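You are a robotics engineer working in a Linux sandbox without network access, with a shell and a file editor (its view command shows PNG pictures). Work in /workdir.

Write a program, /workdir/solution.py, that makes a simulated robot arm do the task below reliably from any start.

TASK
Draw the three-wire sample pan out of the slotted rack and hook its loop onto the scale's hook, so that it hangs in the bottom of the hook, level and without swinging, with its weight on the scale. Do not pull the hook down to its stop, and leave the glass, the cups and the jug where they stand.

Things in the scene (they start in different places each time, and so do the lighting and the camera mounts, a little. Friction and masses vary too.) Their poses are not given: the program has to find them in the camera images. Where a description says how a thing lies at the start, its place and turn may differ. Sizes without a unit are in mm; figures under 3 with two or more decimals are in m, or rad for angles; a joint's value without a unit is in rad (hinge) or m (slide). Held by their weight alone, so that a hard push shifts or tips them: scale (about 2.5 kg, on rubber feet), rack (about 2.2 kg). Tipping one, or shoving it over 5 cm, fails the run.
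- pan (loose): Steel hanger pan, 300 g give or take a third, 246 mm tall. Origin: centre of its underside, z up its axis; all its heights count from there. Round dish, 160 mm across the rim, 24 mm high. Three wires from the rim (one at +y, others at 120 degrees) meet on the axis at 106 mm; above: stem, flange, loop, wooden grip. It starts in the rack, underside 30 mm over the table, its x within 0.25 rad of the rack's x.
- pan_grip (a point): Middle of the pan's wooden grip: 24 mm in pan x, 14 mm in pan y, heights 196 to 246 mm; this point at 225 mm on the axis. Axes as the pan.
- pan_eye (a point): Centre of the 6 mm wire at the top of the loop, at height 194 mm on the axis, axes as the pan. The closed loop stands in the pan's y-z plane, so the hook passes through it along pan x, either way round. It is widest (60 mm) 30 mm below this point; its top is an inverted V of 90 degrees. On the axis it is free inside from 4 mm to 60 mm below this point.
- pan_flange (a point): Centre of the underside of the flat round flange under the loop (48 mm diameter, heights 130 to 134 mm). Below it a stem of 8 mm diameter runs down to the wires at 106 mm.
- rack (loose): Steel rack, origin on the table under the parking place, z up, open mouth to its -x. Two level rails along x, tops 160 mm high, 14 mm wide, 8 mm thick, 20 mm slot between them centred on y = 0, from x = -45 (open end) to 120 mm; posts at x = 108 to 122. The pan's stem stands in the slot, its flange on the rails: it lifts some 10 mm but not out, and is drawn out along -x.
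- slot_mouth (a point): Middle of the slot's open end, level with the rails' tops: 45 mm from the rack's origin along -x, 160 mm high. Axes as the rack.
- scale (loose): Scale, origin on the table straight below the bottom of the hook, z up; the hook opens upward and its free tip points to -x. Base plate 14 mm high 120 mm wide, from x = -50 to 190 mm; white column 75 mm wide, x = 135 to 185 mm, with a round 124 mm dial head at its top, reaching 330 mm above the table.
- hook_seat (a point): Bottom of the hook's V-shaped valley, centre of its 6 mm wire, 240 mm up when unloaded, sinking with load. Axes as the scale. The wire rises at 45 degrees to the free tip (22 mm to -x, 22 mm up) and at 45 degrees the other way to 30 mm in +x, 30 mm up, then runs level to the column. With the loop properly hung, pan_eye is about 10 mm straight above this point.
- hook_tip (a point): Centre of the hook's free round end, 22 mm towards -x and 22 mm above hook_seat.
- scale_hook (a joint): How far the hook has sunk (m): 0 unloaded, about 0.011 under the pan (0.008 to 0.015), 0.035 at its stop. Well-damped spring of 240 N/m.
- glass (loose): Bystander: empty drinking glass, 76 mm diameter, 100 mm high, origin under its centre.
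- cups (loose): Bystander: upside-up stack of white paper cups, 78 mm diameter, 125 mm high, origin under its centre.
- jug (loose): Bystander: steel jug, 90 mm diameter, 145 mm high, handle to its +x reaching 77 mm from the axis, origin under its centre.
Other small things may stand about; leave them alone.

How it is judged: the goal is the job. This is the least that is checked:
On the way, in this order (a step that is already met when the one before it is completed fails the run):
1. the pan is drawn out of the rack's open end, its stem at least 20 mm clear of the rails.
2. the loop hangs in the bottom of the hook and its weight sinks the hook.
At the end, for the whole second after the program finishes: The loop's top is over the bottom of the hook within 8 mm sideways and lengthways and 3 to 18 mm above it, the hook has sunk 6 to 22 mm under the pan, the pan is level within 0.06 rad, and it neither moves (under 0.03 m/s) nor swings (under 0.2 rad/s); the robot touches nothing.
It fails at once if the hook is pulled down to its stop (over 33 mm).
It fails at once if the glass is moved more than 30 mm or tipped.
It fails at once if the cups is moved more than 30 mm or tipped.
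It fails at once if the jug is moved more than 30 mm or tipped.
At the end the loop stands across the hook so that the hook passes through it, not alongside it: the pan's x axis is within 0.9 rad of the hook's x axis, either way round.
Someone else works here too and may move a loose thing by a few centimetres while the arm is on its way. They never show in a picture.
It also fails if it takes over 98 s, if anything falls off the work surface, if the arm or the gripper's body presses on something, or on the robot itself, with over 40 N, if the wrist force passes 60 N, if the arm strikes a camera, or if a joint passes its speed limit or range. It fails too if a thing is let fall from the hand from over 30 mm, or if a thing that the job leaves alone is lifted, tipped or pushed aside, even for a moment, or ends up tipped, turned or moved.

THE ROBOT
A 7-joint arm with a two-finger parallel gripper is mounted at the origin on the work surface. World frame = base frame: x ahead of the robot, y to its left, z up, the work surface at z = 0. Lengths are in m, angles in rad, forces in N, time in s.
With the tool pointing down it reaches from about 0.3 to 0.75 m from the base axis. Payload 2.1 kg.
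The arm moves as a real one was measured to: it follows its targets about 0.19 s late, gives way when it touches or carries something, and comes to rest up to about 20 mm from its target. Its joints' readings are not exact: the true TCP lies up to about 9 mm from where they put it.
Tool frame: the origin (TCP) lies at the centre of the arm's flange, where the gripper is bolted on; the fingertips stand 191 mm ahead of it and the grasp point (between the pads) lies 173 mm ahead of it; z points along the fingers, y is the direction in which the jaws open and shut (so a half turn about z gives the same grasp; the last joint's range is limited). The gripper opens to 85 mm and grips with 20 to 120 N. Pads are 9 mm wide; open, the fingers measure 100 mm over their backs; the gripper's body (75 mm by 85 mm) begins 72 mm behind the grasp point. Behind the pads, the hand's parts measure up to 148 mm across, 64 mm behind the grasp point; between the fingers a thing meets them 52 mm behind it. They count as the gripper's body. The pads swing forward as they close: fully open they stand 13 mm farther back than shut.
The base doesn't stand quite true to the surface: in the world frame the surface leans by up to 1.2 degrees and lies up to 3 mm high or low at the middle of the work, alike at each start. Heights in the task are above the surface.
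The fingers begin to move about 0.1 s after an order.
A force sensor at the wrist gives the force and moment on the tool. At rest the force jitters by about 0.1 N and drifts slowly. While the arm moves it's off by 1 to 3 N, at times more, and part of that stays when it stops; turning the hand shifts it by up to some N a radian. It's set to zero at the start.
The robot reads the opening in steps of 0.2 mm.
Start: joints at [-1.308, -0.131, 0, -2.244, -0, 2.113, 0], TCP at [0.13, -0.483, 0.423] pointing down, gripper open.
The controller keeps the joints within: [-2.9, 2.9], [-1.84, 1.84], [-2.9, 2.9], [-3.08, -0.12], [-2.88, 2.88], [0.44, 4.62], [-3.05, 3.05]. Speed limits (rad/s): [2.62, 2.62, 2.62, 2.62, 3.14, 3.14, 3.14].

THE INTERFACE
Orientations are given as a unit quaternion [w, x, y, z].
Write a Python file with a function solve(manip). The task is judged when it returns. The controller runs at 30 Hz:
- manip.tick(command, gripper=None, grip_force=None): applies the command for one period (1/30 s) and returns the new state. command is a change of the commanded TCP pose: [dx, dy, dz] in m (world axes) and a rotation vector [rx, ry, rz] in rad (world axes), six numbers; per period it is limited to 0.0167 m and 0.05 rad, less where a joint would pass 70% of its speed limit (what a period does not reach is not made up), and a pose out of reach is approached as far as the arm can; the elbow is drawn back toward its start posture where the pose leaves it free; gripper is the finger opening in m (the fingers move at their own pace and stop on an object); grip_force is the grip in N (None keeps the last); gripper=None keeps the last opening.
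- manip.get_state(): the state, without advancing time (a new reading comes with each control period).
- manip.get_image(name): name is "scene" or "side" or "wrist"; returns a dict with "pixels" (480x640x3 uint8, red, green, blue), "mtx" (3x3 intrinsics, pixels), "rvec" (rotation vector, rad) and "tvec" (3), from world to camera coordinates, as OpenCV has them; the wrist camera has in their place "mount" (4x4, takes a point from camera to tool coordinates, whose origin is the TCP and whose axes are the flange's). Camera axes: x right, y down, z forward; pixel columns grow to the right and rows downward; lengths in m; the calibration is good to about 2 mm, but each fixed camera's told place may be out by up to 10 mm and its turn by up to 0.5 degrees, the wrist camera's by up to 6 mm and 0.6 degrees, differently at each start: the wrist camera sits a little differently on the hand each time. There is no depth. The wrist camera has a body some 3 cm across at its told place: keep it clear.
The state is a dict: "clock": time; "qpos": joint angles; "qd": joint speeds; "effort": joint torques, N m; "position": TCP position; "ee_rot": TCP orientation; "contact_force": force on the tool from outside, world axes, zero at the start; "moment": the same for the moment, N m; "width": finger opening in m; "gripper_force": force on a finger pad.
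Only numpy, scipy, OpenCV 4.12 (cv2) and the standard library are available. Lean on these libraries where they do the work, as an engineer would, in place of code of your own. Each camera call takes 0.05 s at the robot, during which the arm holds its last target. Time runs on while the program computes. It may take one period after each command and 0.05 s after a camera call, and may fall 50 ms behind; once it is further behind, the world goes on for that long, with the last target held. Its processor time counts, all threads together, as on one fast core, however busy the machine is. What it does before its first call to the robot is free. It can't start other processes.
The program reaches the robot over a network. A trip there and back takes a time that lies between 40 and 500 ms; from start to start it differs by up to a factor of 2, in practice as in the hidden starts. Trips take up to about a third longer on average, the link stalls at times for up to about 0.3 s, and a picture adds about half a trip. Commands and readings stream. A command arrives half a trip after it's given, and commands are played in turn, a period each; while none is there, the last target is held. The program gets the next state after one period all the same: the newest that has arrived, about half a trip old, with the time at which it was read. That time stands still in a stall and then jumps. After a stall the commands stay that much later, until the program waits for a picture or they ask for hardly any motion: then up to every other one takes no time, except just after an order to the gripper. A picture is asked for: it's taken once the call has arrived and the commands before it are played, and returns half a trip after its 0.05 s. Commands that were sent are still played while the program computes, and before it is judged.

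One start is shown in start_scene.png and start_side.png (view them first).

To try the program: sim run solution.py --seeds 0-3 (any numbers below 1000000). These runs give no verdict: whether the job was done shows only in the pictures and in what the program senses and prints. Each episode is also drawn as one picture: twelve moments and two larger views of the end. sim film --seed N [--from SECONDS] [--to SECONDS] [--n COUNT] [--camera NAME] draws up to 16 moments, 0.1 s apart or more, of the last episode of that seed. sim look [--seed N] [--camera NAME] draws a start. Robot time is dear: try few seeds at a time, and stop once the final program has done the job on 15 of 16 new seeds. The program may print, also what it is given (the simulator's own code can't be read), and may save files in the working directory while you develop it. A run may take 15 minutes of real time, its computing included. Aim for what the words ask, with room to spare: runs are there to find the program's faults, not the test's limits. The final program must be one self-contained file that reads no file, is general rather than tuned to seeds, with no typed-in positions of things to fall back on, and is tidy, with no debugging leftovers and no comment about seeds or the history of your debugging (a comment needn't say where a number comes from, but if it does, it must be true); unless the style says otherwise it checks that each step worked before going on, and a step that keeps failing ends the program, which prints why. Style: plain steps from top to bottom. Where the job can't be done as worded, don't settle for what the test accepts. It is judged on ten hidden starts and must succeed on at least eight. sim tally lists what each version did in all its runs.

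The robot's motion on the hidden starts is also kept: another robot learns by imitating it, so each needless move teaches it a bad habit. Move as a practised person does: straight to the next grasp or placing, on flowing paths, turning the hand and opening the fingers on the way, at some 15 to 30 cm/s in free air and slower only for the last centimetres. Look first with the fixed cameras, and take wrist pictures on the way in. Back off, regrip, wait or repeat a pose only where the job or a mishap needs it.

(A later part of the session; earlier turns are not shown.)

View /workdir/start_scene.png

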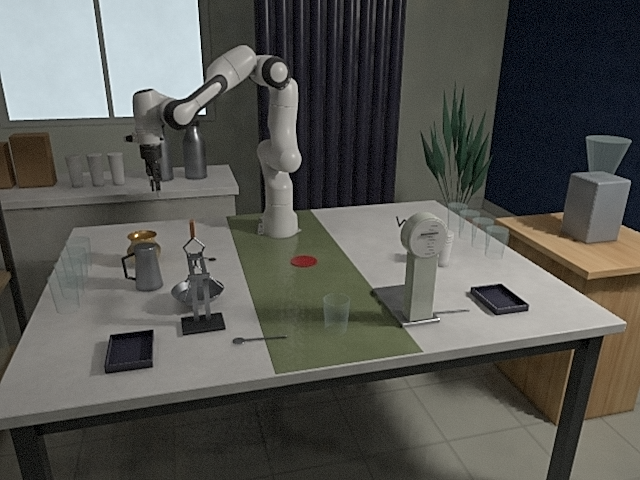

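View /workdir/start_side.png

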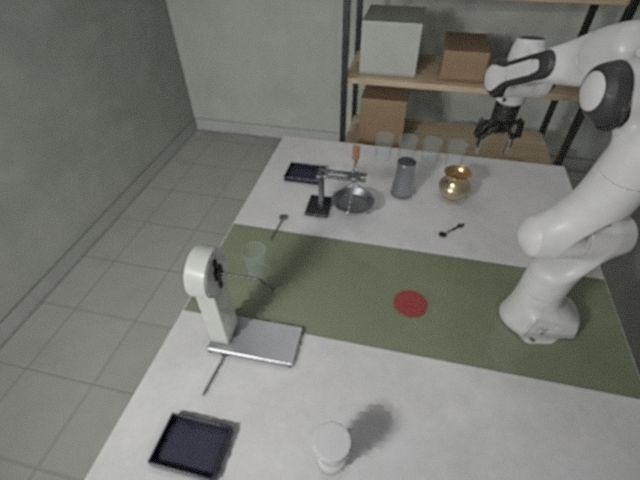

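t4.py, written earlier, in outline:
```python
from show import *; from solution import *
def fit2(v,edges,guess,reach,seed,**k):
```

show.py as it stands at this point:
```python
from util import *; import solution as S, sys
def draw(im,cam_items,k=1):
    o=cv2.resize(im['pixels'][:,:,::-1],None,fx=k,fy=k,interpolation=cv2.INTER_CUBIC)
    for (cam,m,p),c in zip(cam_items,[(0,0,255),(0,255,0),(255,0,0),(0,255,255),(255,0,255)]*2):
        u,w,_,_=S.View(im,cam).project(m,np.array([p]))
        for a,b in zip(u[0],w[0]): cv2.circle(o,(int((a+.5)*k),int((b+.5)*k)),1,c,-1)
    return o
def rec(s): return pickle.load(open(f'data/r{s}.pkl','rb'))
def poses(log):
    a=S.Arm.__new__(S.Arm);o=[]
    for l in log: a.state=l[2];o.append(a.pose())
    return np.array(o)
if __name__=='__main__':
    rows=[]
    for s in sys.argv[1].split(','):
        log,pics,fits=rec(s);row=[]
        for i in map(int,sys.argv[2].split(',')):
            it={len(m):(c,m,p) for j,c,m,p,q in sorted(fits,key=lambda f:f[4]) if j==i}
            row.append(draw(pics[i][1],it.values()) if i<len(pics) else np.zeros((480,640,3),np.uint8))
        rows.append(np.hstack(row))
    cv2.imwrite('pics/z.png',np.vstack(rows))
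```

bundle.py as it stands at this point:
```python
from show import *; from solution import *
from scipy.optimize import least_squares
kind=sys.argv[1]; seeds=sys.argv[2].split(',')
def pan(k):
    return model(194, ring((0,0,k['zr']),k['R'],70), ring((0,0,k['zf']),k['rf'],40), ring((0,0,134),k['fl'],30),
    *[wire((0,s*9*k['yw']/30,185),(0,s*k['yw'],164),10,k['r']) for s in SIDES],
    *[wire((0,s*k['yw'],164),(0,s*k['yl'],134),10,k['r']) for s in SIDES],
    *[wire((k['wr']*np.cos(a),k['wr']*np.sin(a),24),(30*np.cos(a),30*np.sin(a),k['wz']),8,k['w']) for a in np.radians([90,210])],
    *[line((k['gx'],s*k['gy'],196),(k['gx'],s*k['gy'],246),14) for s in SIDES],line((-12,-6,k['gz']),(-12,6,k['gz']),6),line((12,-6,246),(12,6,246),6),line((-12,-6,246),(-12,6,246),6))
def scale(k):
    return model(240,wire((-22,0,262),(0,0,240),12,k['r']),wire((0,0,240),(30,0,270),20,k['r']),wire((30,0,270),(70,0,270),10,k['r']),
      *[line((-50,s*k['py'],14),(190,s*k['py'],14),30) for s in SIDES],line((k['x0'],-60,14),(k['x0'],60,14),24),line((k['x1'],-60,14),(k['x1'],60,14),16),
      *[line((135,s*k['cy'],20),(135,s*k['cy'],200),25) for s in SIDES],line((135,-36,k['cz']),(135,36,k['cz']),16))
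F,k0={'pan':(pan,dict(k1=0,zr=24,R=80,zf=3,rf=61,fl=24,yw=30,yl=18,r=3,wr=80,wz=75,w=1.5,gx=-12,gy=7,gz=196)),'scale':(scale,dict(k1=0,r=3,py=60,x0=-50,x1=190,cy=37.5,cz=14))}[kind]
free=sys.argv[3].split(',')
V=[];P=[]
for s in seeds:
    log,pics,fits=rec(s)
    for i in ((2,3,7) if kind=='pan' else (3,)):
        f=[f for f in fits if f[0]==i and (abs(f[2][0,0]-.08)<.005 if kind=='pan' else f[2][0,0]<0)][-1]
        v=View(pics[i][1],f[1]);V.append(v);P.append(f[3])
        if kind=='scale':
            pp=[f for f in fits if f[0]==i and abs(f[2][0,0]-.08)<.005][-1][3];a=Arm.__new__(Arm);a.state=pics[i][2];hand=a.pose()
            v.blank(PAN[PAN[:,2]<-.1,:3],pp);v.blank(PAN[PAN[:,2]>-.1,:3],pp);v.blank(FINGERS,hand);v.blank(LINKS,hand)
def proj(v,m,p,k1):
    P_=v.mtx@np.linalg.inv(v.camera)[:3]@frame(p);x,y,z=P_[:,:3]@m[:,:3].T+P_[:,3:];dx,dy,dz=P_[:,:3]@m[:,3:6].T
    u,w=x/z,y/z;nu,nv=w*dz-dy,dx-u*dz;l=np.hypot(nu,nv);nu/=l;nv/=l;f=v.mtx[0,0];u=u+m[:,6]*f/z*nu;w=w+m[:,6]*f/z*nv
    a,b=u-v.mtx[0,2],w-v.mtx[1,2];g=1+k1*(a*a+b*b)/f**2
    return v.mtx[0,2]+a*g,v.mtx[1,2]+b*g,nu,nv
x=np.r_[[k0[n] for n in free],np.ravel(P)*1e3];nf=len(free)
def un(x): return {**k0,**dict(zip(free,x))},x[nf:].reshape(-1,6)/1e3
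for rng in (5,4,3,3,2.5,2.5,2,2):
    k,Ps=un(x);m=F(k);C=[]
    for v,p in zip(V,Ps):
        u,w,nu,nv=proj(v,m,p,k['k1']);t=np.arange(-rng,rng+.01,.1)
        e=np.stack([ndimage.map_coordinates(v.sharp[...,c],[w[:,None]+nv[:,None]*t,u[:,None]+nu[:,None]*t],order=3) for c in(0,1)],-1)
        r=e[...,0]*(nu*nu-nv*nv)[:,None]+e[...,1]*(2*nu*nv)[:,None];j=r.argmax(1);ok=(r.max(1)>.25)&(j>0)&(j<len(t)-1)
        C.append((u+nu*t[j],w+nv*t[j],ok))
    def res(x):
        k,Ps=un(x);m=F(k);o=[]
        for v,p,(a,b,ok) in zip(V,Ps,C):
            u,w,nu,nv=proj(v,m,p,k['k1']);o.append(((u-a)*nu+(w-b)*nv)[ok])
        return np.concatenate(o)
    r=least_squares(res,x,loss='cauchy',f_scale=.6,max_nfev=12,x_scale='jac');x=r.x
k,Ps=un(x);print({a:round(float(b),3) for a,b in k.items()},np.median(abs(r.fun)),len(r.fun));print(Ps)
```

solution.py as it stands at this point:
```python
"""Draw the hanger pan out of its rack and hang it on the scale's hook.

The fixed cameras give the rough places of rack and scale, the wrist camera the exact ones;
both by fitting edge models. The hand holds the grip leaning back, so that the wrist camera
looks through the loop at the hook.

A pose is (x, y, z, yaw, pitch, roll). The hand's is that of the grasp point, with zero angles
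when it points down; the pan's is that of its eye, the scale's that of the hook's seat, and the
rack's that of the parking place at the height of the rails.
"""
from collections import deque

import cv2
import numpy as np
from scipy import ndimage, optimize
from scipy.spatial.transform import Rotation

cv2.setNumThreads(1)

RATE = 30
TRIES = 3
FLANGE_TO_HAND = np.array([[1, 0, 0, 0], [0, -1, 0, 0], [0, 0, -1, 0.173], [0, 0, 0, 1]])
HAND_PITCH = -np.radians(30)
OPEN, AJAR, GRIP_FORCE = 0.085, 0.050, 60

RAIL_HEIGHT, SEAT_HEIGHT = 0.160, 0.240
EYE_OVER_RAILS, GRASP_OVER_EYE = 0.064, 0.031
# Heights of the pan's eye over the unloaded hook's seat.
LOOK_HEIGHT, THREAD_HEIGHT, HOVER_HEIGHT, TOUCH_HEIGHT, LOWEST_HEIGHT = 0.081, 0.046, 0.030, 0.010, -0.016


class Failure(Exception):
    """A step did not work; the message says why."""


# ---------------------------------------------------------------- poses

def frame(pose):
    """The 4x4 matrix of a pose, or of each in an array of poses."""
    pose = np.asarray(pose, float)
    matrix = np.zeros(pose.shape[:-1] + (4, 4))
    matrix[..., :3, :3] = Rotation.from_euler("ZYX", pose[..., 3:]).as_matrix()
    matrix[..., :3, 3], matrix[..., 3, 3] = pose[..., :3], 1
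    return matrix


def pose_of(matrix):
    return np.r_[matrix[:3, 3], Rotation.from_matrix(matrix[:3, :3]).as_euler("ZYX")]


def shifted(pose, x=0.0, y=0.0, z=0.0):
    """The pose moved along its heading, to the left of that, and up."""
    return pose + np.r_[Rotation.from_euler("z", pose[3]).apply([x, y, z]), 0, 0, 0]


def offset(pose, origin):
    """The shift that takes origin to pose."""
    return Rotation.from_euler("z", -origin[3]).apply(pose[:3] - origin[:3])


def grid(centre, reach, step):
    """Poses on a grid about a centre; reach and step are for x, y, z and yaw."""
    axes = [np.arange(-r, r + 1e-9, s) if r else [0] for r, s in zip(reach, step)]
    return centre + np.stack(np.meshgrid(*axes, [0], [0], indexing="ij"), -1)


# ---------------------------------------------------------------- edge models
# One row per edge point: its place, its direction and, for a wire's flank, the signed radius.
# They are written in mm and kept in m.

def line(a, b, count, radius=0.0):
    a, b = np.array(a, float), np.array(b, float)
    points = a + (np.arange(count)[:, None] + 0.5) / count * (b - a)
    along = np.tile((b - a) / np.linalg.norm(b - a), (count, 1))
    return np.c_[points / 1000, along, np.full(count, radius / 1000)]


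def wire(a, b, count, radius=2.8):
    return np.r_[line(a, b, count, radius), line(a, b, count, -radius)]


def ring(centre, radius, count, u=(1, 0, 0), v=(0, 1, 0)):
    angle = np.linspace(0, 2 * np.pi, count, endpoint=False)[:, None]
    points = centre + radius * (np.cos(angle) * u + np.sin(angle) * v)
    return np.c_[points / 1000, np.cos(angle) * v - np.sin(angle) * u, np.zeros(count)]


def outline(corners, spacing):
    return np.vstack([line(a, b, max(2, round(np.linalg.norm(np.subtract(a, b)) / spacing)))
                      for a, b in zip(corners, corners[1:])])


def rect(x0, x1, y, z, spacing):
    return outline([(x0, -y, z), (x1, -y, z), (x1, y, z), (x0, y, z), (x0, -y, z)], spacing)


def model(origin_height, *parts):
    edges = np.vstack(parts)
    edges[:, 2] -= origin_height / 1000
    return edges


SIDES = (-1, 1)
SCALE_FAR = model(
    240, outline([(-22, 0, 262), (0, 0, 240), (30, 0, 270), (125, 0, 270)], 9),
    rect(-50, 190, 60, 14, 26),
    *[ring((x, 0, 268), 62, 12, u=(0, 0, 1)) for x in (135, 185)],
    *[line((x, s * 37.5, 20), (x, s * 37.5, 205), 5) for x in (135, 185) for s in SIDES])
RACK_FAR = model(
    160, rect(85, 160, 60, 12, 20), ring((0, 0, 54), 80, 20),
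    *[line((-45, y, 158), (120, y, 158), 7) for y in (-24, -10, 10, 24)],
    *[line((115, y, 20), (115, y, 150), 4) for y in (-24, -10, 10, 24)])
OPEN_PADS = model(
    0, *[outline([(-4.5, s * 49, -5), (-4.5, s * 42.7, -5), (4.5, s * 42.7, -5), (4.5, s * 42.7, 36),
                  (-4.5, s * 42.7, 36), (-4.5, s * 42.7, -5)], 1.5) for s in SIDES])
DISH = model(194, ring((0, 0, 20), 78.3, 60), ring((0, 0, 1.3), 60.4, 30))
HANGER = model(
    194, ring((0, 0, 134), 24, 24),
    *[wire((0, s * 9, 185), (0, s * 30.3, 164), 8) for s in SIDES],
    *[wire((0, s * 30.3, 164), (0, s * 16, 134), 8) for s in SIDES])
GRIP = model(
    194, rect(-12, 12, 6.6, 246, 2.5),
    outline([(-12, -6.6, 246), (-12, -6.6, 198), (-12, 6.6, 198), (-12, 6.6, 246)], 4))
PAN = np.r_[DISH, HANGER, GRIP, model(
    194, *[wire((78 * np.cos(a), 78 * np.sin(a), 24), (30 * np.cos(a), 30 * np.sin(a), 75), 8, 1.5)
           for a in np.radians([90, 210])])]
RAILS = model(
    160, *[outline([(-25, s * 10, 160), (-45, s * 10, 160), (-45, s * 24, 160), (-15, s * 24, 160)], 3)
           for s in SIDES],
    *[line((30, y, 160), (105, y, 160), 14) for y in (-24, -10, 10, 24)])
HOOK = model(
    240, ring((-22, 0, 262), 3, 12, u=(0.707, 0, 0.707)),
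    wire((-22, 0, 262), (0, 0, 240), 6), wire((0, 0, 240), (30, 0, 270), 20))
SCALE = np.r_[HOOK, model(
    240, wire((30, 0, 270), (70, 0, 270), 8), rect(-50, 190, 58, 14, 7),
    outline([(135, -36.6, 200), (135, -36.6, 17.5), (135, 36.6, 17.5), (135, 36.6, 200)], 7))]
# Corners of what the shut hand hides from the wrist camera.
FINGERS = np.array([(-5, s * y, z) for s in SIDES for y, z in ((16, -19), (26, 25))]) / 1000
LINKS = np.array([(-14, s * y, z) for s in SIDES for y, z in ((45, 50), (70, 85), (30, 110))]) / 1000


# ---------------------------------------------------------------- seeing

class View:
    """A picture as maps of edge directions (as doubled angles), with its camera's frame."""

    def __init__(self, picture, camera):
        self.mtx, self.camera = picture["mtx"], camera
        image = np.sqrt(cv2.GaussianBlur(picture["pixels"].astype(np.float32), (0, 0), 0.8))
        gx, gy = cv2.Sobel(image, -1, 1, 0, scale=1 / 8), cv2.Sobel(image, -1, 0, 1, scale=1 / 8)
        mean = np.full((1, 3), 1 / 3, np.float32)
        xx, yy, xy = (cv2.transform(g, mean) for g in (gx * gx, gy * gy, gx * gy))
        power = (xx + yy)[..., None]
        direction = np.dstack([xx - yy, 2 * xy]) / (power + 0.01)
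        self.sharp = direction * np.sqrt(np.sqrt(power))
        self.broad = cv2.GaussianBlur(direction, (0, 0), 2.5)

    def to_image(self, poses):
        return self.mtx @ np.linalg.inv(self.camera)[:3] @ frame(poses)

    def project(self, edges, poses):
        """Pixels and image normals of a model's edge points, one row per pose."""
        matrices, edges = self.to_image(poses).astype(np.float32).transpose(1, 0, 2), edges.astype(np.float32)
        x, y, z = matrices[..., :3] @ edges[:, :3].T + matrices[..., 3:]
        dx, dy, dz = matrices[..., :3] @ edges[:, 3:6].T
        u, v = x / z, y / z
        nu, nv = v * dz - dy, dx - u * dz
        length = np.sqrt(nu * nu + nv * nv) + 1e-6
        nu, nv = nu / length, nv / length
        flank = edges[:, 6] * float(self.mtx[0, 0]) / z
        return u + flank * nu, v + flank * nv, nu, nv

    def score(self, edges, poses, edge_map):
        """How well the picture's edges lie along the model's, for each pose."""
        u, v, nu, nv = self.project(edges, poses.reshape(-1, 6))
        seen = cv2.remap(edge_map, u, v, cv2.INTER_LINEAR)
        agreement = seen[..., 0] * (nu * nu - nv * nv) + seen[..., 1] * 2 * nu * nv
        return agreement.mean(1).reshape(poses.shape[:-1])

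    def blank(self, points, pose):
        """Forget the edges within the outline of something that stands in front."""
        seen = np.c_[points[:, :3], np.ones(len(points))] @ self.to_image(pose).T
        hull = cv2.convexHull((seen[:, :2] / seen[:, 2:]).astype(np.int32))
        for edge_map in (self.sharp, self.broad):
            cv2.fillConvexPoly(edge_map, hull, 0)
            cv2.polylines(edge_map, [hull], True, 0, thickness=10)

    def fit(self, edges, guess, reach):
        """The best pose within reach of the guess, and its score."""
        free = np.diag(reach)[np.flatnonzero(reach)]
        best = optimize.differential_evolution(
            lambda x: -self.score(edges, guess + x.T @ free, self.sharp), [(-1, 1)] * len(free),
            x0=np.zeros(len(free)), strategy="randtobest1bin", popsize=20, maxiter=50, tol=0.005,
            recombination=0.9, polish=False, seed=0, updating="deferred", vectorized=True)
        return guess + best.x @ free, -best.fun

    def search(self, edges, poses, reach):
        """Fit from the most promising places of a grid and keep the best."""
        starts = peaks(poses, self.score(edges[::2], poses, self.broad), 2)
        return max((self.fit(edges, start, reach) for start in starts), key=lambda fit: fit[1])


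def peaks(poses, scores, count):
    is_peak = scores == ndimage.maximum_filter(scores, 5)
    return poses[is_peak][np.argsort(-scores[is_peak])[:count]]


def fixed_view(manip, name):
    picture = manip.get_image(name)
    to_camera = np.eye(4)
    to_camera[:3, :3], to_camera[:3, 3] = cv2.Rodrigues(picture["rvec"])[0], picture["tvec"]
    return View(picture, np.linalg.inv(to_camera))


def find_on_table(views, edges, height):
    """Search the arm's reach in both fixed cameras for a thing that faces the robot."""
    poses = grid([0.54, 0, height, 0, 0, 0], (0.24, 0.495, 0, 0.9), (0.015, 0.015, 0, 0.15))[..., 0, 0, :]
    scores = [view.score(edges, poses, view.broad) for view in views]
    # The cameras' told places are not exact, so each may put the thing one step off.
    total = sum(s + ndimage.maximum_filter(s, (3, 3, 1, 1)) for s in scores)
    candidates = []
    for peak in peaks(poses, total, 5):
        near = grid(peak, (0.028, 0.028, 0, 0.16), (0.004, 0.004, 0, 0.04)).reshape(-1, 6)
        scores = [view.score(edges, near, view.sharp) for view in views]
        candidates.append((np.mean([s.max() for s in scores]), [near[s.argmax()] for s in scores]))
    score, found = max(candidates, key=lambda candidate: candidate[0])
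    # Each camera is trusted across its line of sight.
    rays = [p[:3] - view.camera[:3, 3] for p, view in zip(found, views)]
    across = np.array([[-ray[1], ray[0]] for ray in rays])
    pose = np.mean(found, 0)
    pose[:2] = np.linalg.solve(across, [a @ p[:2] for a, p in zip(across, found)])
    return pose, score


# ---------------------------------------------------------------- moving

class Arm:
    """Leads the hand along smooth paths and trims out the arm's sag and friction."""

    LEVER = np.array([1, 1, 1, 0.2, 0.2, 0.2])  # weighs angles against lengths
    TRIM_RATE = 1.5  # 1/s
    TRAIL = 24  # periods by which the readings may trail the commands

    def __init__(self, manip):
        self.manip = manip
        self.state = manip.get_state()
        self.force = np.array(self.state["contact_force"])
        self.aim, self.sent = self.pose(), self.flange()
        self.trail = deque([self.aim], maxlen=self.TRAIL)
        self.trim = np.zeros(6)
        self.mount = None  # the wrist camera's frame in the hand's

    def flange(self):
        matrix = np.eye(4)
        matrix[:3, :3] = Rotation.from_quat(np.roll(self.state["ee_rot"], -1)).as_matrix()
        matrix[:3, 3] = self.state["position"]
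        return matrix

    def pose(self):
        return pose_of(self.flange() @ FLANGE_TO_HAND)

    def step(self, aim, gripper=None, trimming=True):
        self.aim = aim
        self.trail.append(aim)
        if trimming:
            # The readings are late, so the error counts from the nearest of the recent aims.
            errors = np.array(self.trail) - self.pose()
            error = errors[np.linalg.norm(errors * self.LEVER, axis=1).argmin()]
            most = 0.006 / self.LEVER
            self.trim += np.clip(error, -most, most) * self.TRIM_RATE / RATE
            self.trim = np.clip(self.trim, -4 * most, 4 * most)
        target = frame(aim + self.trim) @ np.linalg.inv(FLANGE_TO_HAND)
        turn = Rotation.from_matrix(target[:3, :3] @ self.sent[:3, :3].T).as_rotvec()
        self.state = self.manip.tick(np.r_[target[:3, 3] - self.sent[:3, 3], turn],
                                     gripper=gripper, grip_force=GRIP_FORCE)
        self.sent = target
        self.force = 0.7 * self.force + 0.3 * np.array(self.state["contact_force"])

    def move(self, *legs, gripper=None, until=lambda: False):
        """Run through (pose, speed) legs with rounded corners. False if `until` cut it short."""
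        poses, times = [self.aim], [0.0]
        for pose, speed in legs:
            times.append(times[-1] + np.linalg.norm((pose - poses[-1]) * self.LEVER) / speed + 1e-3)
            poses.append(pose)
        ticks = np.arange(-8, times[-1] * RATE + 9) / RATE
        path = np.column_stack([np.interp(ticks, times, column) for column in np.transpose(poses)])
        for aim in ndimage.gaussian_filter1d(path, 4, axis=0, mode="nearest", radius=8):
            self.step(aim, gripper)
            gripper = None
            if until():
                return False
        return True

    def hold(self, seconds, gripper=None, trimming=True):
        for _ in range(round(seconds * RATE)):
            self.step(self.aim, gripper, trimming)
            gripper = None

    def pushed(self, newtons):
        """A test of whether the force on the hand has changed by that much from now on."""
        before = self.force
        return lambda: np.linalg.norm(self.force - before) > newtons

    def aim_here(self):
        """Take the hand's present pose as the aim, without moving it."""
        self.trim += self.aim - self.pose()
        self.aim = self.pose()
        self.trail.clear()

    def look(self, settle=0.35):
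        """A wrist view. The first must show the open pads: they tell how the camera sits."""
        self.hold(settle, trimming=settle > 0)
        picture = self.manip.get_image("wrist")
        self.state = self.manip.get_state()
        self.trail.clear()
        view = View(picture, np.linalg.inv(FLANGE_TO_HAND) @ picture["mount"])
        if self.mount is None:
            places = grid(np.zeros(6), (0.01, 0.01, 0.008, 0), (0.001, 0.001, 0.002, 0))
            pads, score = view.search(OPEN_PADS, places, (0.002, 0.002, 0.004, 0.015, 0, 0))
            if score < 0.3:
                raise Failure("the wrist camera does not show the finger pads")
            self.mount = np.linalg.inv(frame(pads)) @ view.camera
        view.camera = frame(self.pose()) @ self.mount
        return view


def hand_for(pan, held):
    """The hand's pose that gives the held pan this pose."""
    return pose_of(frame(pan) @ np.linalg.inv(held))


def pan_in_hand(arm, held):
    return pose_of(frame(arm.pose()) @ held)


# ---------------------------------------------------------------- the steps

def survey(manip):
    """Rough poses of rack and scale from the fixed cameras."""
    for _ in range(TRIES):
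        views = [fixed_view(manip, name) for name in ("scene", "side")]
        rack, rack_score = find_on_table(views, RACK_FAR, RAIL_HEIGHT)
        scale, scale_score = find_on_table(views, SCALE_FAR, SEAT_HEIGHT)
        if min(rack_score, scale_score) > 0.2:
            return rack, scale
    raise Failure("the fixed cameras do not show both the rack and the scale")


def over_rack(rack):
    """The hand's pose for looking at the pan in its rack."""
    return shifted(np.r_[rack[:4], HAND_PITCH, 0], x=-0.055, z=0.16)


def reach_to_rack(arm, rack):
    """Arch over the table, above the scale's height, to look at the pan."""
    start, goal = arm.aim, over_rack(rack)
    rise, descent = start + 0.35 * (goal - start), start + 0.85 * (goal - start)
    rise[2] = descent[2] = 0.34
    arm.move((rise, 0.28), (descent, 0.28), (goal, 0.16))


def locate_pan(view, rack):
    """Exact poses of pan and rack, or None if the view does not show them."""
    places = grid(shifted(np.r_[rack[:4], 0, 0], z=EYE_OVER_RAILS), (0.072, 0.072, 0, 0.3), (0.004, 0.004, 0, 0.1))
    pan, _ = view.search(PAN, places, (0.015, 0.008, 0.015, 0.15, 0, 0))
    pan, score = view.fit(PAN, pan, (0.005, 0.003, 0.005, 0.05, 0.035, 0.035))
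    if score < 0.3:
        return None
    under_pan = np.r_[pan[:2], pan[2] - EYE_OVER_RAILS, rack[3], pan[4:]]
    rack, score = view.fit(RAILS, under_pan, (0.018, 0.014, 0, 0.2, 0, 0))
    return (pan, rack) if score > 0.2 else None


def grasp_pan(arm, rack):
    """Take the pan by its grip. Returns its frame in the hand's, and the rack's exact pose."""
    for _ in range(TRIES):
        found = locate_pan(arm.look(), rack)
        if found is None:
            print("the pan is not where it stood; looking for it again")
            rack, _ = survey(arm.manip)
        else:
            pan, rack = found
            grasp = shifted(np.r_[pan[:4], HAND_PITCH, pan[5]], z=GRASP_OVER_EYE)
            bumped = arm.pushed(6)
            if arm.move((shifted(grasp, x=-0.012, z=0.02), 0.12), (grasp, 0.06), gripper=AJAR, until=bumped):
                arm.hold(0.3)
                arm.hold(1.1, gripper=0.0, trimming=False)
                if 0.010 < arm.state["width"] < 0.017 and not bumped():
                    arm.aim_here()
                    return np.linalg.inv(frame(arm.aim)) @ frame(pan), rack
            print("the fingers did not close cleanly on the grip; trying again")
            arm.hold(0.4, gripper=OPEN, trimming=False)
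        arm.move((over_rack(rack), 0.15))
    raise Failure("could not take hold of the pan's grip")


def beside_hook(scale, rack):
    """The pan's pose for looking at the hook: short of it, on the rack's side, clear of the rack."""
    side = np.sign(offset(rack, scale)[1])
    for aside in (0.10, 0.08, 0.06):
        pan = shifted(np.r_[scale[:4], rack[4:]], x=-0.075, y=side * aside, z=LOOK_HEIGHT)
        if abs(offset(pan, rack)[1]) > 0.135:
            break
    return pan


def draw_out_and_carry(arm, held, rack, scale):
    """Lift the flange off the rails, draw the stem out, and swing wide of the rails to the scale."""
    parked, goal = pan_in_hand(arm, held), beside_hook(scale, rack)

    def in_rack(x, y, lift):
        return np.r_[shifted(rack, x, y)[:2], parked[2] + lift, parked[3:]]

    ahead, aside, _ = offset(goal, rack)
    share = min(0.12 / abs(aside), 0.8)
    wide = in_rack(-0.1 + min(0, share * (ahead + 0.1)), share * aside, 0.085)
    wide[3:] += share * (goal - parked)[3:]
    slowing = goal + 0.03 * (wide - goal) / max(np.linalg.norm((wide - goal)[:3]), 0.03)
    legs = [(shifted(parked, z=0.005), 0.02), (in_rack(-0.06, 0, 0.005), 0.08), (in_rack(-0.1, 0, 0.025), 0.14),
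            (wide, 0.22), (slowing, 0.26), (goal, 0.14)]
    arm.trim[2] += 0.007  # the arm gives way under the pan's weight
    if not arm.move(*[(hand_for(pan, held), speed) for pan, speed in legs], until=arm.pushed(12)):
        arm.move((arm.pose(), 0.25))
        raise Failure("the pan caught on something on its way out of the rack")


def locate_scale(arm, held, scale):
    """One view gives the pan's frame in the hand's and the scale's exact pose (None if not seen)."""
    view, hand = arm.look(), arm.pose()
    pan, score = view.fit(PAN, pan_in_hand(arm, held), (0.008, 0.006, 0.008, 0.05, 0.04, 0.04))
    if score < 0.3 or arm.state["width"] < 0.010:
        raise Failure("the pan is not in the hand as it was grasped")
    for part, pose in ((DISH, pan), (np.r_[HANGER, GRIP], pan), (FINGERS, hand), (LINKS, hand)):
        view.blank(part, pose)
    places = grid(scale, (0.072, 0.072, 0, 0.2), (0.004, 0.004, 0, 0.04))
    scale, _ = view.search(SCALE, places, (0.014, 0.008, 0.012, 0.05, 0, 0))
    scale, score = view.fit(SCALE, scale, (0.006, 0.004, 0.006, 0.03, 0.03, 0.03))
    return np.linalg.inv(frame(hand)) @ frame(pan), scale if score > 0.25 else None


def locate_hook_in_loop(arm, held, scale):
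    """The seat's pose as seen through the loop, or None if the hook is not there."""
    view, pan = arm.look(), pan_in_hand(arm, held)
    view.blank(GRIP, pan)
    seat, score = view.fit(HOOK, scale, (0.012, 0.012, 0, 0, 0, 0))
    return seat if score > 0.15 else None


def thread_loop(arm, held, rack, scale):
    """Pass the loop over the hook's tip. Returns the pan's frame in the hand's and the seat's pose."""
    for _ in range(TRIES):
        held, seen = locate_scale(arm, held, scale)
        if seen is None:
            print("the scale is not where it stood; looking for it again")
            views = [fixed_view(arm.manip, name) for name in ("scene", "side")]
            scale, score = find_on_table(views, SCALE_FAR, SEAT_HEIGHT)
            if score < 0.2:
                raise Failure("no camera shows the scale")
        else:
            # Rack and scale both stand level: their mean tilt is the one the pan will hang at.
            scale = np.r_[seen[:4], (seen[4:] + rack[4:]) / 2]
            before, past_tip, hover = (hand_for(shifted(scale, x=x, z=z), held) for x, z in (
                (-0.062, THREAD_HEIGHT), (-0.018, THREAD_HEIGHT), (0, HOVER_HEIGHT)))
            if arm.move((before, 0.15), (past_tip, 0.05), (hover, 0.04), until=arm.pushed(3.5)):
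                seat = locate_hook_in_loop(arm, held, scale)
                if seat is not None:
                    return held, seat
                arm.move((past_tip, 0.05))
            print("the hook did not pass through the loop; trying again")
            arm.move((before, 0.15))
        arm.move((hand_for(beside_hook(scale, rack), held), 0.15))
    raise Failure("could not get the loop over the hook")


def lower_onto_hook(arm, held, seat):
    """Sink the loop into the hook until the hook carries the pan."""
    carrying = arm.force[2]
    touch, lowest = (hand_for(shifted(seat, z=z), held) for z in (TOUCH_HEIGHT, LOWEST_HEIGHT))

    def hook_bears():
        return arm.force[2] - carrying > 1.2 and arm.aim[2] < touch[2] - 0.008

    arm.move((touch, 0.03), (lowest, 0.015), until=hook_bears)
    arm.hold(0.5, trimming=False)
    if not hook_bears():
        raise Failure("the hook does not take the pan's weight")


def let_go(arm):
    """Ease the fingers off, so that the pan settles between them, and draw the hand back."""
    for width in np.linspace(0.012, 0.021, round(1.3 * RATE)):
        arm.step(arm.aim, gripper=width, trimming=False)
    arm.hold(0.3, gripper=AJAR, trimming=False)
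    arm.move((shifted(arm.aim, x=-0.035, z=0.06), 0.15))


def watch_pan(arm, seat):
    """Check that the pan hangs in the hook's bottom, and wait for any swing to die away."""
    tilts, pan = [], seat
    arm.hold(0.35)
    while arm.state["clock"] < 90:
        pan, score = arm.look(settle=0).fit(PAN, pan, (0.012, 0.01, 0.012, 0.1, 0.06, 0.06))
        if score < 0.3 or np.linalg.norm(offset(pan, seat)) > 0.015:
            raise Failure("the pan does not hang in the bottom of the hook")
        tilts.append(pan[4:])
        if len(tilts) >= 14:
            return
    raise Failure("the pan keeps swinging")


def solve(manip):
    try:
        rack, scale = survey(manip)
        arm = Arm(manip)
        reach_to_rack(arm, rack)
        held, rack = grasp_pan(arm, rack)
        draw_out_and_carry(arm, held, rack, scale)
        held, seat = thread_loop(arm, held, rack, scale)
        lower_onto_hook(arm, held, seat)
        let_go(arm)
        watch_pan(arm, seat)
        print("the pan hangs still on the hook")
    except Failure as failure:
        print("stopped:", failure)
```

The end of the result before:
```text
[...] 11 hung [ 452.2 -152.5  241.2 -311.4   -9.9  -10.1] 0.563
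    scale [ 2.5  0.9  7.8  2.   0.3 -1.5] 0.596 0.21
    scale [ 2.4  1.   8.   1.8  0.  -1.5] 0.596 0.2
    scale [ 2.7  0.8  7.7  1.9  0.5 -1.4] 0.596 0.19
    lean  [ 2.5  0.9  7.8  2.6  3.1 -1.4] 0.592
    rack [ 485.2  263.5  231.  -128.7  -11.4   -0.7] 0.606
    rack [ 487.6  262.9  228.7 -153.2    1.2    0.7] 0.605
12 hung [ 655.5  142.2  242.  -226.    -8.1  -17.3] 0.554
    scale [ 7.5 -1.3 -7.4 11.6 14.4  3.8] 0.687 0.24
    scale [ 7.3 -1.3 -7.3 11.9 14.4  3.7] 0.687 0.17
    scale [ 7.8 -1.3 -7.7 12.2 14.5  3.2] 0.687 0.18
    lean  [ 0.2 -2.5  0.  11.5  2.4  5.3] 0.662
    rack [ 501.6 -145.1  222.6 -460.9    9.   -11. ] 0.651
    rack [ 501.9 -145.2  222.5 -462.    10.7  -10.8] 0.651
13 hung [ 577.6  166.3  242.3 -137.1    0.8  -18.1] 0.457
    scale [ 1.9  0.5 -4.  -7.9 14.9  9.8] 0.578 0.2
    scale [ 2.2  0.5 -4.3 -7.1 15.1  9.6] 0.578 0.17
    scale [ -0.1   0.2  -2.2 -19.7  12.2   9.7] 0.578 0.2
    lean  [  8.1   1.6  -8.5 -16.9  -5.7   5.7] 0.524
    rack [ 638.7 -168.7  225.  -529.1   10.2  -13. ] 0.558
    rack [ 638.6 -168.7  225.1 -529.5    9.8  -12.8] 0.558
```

```bash
cd /workdir; python3 - <<'E'
from t4 import *
T=[]
for s in (0,1,2,11,12,13):
    v,fits,pics=views(s);g=[f for f in fits if f[0]==3][-1][3].copy()
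    p,q=fit2(v,SCALE,g,(.012,.007,.012,.04,.035,.035),0,strategy='randtobest1bin',popsize=25,maxiter=150,tol=5e-4,recombination=.95)
    o=draw(pics[3][1],[(v.camera,SCALE,p)],4);sd=np.sign(g[1])
    col=[]
    for pt in ((-50,sd*50,14),(150,sd*30,14),(5,0,255)):
        u=v.to_image(p)@np.r_[np.array(pt)/1e3-[0,0,.24],1];u=(u[:2]/u[2]*4).astype(int)
        col.append(cv2.getRectSubPix(o,(330,330),(float(u[0]),float(u[1]))))
    T.append(np.vstack(col))
cv2.imwrite('pics/z.png',np.hstack(T))
E
```

View /workdir/pics/z.png

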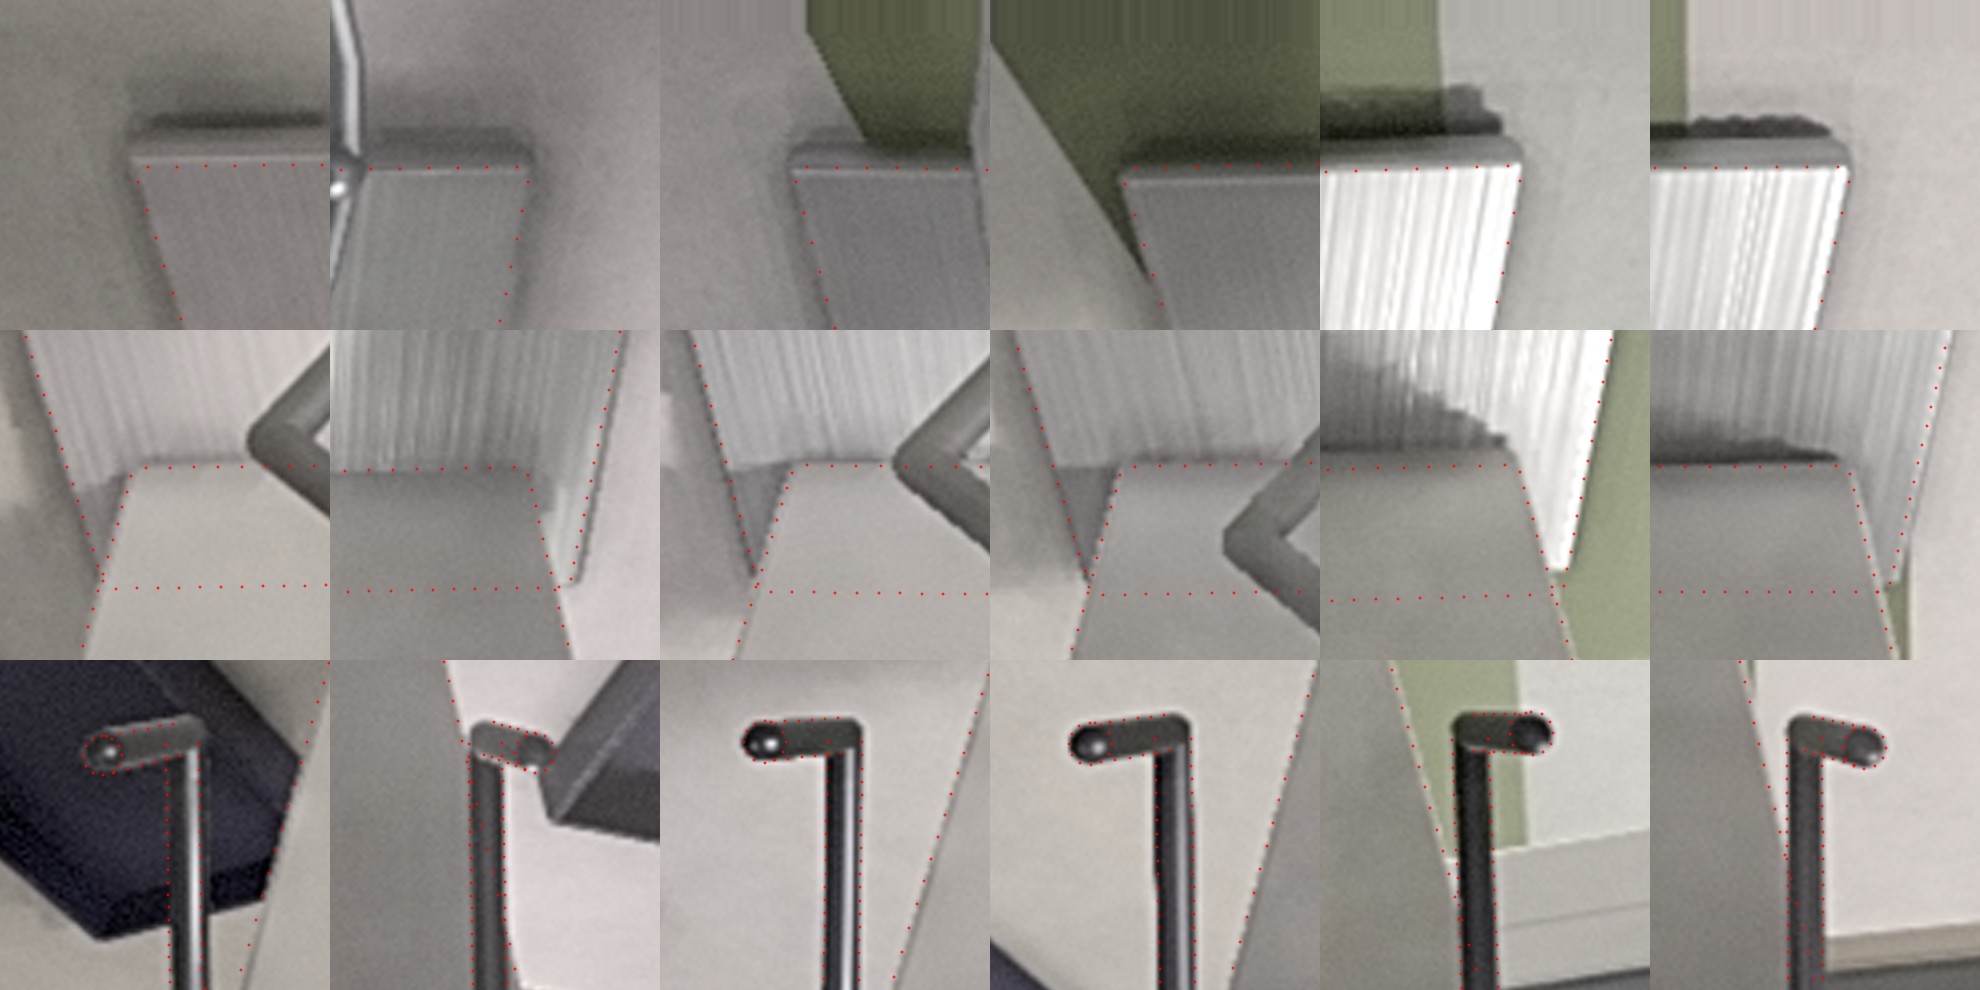

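```bash
cd /workdir; python3 - <<'E'
s=open('bundle.py').read()
a=s.index("def scale(k)");b=s.index("F,k0=")
s=s[:a]+'''def scale(k):
    return model(240,ring((-22,0,262),k['rb'],12,u=(.707,0,.707)),wire((-22,0,262),(0,0,240),12,k['r']),wire((0,0,240),(30,0,270),20,k['r']),wire((30,0,270),(70,0,270),14,k['r']),
      *[line((-50,s*k['py'],k['pz']),(190,s*k['py'],k['pz']),30) for s in SIDES],line((k['x0'],-60,k['pz']),(k['x0'],60,k['pz']),24),*[line((k['x1'],s*45,k['pz']),(k['x1'],s*57,k['pz']),4) for s in SIDES],
      *[line((k['cx'],s*k['cy'],20),(k['cx'],s*k['cy'],200),25) for s in SIDES],line((k['cx'],-36,k['pz']),(k['cx'],36,k['pz']),16))
'''+s[b:]
s=s.replace("dict(k1=0,r=3,py=60,x0=-50,x1=190,cy=37.5,cz=14)","dict(k1=0,rb=3.3,r=2.8,py=59,x0=-50,x1=190,cy=36.6,pz=16,cx=135)")
s=s.replace("v.blank(PAN[PAN[:,2]<-.1,:3],pp);v.blank(PAN[PAN[:,2]>-.1,:3],pp);","[v.blank(b,pp) for b in (DISH,GRIP,HANGER[:24],HANGER[24:40],HANGER[40:56],HANGER[56:72],HANGER[72:])];")
s=s.replace("abs(f[2][0,0]-.08)<.005","abs(f[2][0,0]-.079)<.005")
s=s.replace("        return np.concatenate(o)","        o.append(((Ps-T)*1e3/SIG).ravel())\n        return np.concatenate(o)")
s=s.replace("x=np.r_[[k0","""T=np.array([[602.1,-315.7,241.5,-324.5,6.7,-7.4],[616.7,299.3,248,311.3,.2,-11.8],[607.7,-178.6,243,-261,7.8,-16.5],[452.2,-152.5,244.5,-311.4,-9.9,-10.1],[655.5,142.2,246.5,-226,-8.1,-17.3],[577.6,166.3,247.5,-137.1,.8,-18.1]])/1e3
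SIG=np.array([3,3,3,20,6,6])*float(sys.argv[4])
x=np.r_[[k0""").replace("print(Ps)","print(((Ps-T)*1e3).round(1))")
open('bundle2.py','w').write(s)
E
export OMP_NUM_THREADS=1; S=0,1,2,11,12,13
python3 bundle2.py scale $S rb,r,py,x0,x1,cy,pz,cx 1 > b1 & python3 bundle2.py scale $S rb,r,py,x0,x1,cy,pz,cx 30 > b2 & python3 bundle2.py scale $S rb,r,py,cy,pz 30 > b3 ; wait; cat b1 b2 b3
```

```text
{'k1': 0.0, 'rb': 2.767, 'r': 2.707, 'py': 58.322, 'x0': -48.937, 'x1': 191.894, 'cy': 36.973, 'pz': 15.2, 'cx': 137.353} 0.2919893389220707 1116
[[  4.4  -0.2  -1.8  -8.8   9.1  -1.4]
 [  2.4  -1.1  -6.5  -0.3   6.1   8.4]
 [  2.7   2.5   0.8   0.6  -6.9  11.8]
 [  4.   -0.5   2.8  -2.9   2.7   3.4]
 [ -1.1  -2.7  -3.4  10.    1.    3. ]
 [ -0.5   0.   -7.2 -11.2  15.2   7.3]]
{'k1': 0.0, 'rb': 2.764, 'r': 2.695, 'py': 58.147, 'x0': -48.422, 'x1': 193.641, 'cy': 36.961, 'pz': 16.328, 'cx': 137.728} 0.26353512617615593 1116
[[  4.3  -0.1  -1.7 -10.5  12.9  -0.2]
 [  2.7  -0.9  -6.9  -1.1  10.4   8.2]
 [  2.4   2.8   1.2  -0.5  -3.9  12.6]
 [  3.8  -0.5   2.8  -3.8   6.4   4.8]
 [ -1.5  -2.7  -3.2  10.8   4.2   2.5]
 [ -1.   -0.1  -6.9  -9.9  18.4   6.8]]
{'k1': 0.0, 'rb': 2.701, 'r': 2.743, 'py': 58.282, 'x0': -50.0, 'x1': 190.0, 'cy': 35.868, 'pz': 6.643, 'cx': 135.0} 0.2964415009044407 1139
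[[  6.6  -2.5  -3.7  -2.4  -2.9 -12.9]
 [ -3.1  -5.2   0.    1.5 -23.9  16.2]
 [  5.5  -0.2  -2.    3.3 -17.    1.3]
 [  7.1  -4.   -0.5   2.8  -5.2  -6. ]
 [ -2.4  -2.9  -1.6   1.4 -17.8  14.1]
 [ -3.6  -0.6  -3.8 -17.5 -12.3  18.5]]
```

```bash
cd /workdir; python3 - <<'E'
s=open('solution.py').read()
def rep(a,b):
    global s
    assert s.count(a)==1,a
    s=s.replace(a,b)
rep('''HANGER = model(
    194, ring((0, 0, 134), 24, 24),
    *[wire((0, s * 9, 185), (0, s * 30.3, 164), 8) for s in SIDES],
    *[wire((0, s * 30.3, 164), (0, s * 16, 134), 8) for s in SIDES])
''','''FLANGE = model(194, ring((0, 0, 134), 24, 24))
LOOP_HALVES = [model(194, wire((0, s * 9, 185), (0, s * 30.3, 164), 8),
                     wire((0, s * 30.3, 164), (0, s * 16, 134), 8)) for s in SIDES]
''')
rep('''PAN = np.r_[DISH, HANGER, GRIP, model(
    194, *[wire((78 * np.cos(a), 78 * np.sin(a), 24), (30 * np.cos(a), 30 * np.sin(a), 75), 8, 1.5)
           for a in np.radians([90, 210])])]
''','''STAYS = model(194, *[wire((78 * np.cos(a), 78 * np.sin(a), 24), (30 * np.cos(a), 30 * np.sin(a), 75), 8, 1.5)
                     for a in np.radians([90, 210])])
PAN = np.vstack([DISH, STAYS, FLANGE, *LOOP_HALVES, GRIP])
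''')
rep("ring((-22, 0, 262), 3, 12","ring((-22, 0, 262), 2.8, 12")
rep('''    240, wire((30, 0, 270), (70, 0, 270), 8), rect(-50, 190, 58, 14, 7),
    outline([(135, -36.6, 200), (135, -36.6, 17.5), (135, 36.6, 17.5), (135, 36.6, 200)], 7))]''',
'''    240, wire((30, 0, 270), (70, 0, 270), 12),
    outline([(192, -58.3, 15), (-49, -58.3, 15), (-49, 58.3, 15), (192, 58.3, 15)], 7),
    outline([(137.3, -37, 200), (137.3, -37, 15), (137.3, 37, 15), (137.3, 37, 200)], 7))]''')
rep('''    for part, pose in ((DISH, pan), (np.r_[HANGER, GRIP], pan), (FINGERS, hand), (LINKS, hand)):
        view.blank(part, pose)
''','''    for part in (DISH, FLANGE, *LOOP_HALVES, GRIP):
        view.blank(part, pan)
    for part in (FINGERS, LINKS):
        view.blank(part, hand)
''')
rep("cv2.polylines(edge_map, [hull], True, 0, thickness=10)","cv2.polylines(edge_map, [hull], True, 0, thickness=margin)")
rep("def blank(self, points, pose):","def blank(self, points, pose, margin=10):")
rep('''    for part in (DISH, FLANGE, *LOOP_HALVES, GRIP):
        view.blank(part, pan)
''','''    for part in (DISH, FLANGE, GRIP):
        view.blank(part, pan)
    for part in LOOP_HALVES:
        view.blank(part, pan, margin=22)
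''')
rep('''            x0=np.zeros(len(free)), strategy="randtobest1bin", popsize=20, maxiter=50, tol=0.005,
            recombination=0.9, polish''','''            strategy="randtobest1bin", popsize=20, maxiter=90, tol=0.003,
            recombination=0.95, polish''')
rep("(0.006, 0.004, 0.006, 0.03, 0.03, 0.03)","(0.008, 0.005, 0.008, 0.03, 0.03, 0.03)")
rep("TRAIL = 24","TRAIL = 40")
rep("0.081, 0.046,","0.081, 0.047,")
rep("(-0.018, THREAD_HEIGHT)","(-0.02, THREAD_HEIGHT)")
rep("+= 0.007","+= 0.008")
rep('''                arm.hold(1.1, gripper=0.0, trimming=False)
''','''                arm.hold(2.0, gripper=0.0, trimming=False, until=lambda: arm.state["gripper_force"] > GRIP_FORCE / 2)
''')
rep('''    def hold(self, seconds, gripper=None, trimming=True):
        for _ in range(round(seconds * RATE)):
            self.step(self.aim, gripper, trimming)
            gripper = None
''','''    def hold(self, seconds, gripper=None, trimming=True, until=lambda: False):
        for _ in range(round(seconds * RATE)):
            self.step(self.aim, gripper, trimming)
            gripper = None
            if until():
                break
''')
rep("self.hold(settle, trimming=settle > 0)","self.hold(settle)")
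rep('''        if len(tilts) >= 14:
''','''        if len(tilts) >= 3 and np.ptp(tilts[-3:], axis=0).max() < 0.01:
            if np.linalg.norm(pan[4:] - seat[4:]) > 0.05:
                raise Failure("the pan hangs askew")
''')
rep("    arm.hold(0.35)\n    while","    arm.hold(0.5, trimming=False)\n    while")
open('solution.py','w').write(s)
E
cat > t5.py <<'E'
from show import *; from solution import *; import time
T=dict(zip((0,1,2,11,12,13),np.array([[602.1,-315.7,241.5,-324.5,6.7,-7.4],[616.7,299.3,248,311.3,.2,-11.8],[607.7,-178.6,243,-261,7.8,-16.5],[452.2,-152.5,244.5,-311.4,-9.9,-10.1],[655.5,142.2,246.5,-226,-8.1,-17.3],[577.6,166.3,247.5,-137.1,.8,-18.1]])/1e3))
rng=np.random.default_rng(0)
for s in T:
    log,pics,fits=rec(s);a=Arm.__new__(Arm);a.state=pics[3][2];f=[f for f in fits if f[0]==3][0]
    a.look=lambda:View(pics[3][1],f[1]);held=np.linalg.inv(frame(a.pose()))@frame(f[3])
    for k in range(4):
        g=np.r_[T[s][:2]+rng.uniform(-.055,.055,2),.24,T[s][3]+rng.uniform(-.15,.15),0,0];t=time.process_time()
        h,p=locate_scale(a,held,g);print(s,None if p is None else ((p-T[s])*1e3).round(1),round(time.process_time()-t,2))
    F=np.array([l[2]['contact_force'] for l in log[pics[3][3]:pics[4][3]]]);import scipy.signal as sg
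    print('   thread force',np.linalg.norm(sg.lfilter([.3],[1,-.7],F-F[0],axis=0),axis=1).max())
print([(round(l[2]['width']*1e3),round(l[2]['gripper_force'])) for l in log[176:196]])
E
OMP_NUM_THREADS=1 python3 t5.py
```

```text
0 [ 12.9  -9.2 -10.8 -10.3   9.4   6.4] 1.05
0 [ 12.5  -8.7 -10.4 -11.3   9.8   6.6] 0.5
0 [ 12.4  -8.5 -10.2 -10.6   9.2   6.6] 0.48
0 [ 13.1  -9.3 -11.  -10.5   7.9   6.9] 0.49
   thread force 1.4957554960147246
1 [  6.4   1.4 -11.    3.8  12.5  -1.9] 0.57
1 [ 4.3  0.  -9.   4.6 12.6 -2.3] 0.49
1 [ 0.1 -2.9 -4.1  4.4  3.1  8.5] 0.51
1 [ 4.  -0.3 -8.6  5.5 12.  -2.4] 0.55
   thread force 1.250986460779417
2 [ 0.7  4.1  2.9  3.2 -1.4 10.6] 0.77
2 [ 0.9  3.9  2.7  3.2 -1.4 10.6] 1.02
2 [ 0.7  4.   2.8  3.3 -1.4 10.7] 0.53
2 [ 0.9  3.8  2.6  3.4 -0.9 10.9] 0.47
   thread force 1.3081712439676676
11 [ 5.5 -2.1  1.2 -2.6  5.8  3.9] 0.59
11 [ 5.3 -2.   1.4 -1.3  6.3  3.2] 0.66
11 [ 5.5 -2.1  1.2 -2.8  5.6  3.7] 0.5
11 [ 5.3 -1.8  1.5 -1.8  5.   3.6] 0.49
   thread force 1.0884292458098974
12 [-1.6 -2.8 -3.  10.4 -3.6  2.1] 0.53
12 [-1.2 -2.7 -3.3  9.6 -2.2  2.5] 0.49
12 [-1.  -2.7 -3.5 10.6 -2.4  2. ] 0.48
12 [-1.3 -2.7 -3.1 10.1 -2.3  2.4] 0.42
   thread force 1.2458631310688708
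13 [ -0.7  -0.1  -6.9 -11.9  13.9   8.3] 0.85
13 [ -0.7  -0.   -7.  -14.2  13.    8. ] 1.0
13 [ -1.1  -0.1  -6.7 -15.2  13.1   8.3] 0.45
13 [ -0.8  -0.1  -6.8 -13.7  13.1   8. ] 0.46
   thread force 0.9684373733268
[(50, 0), (49, 0), (44, 0), (38, 0), (33, 0), (28, 0), (23, 0), (19, 0), (14, 5), (13, 59), (13, 59), (13, 59), (13, 59), (13, 59), (13, 59), (13, 59), (13, 59), (13, 59), (13, 59), (13, 59)]
```

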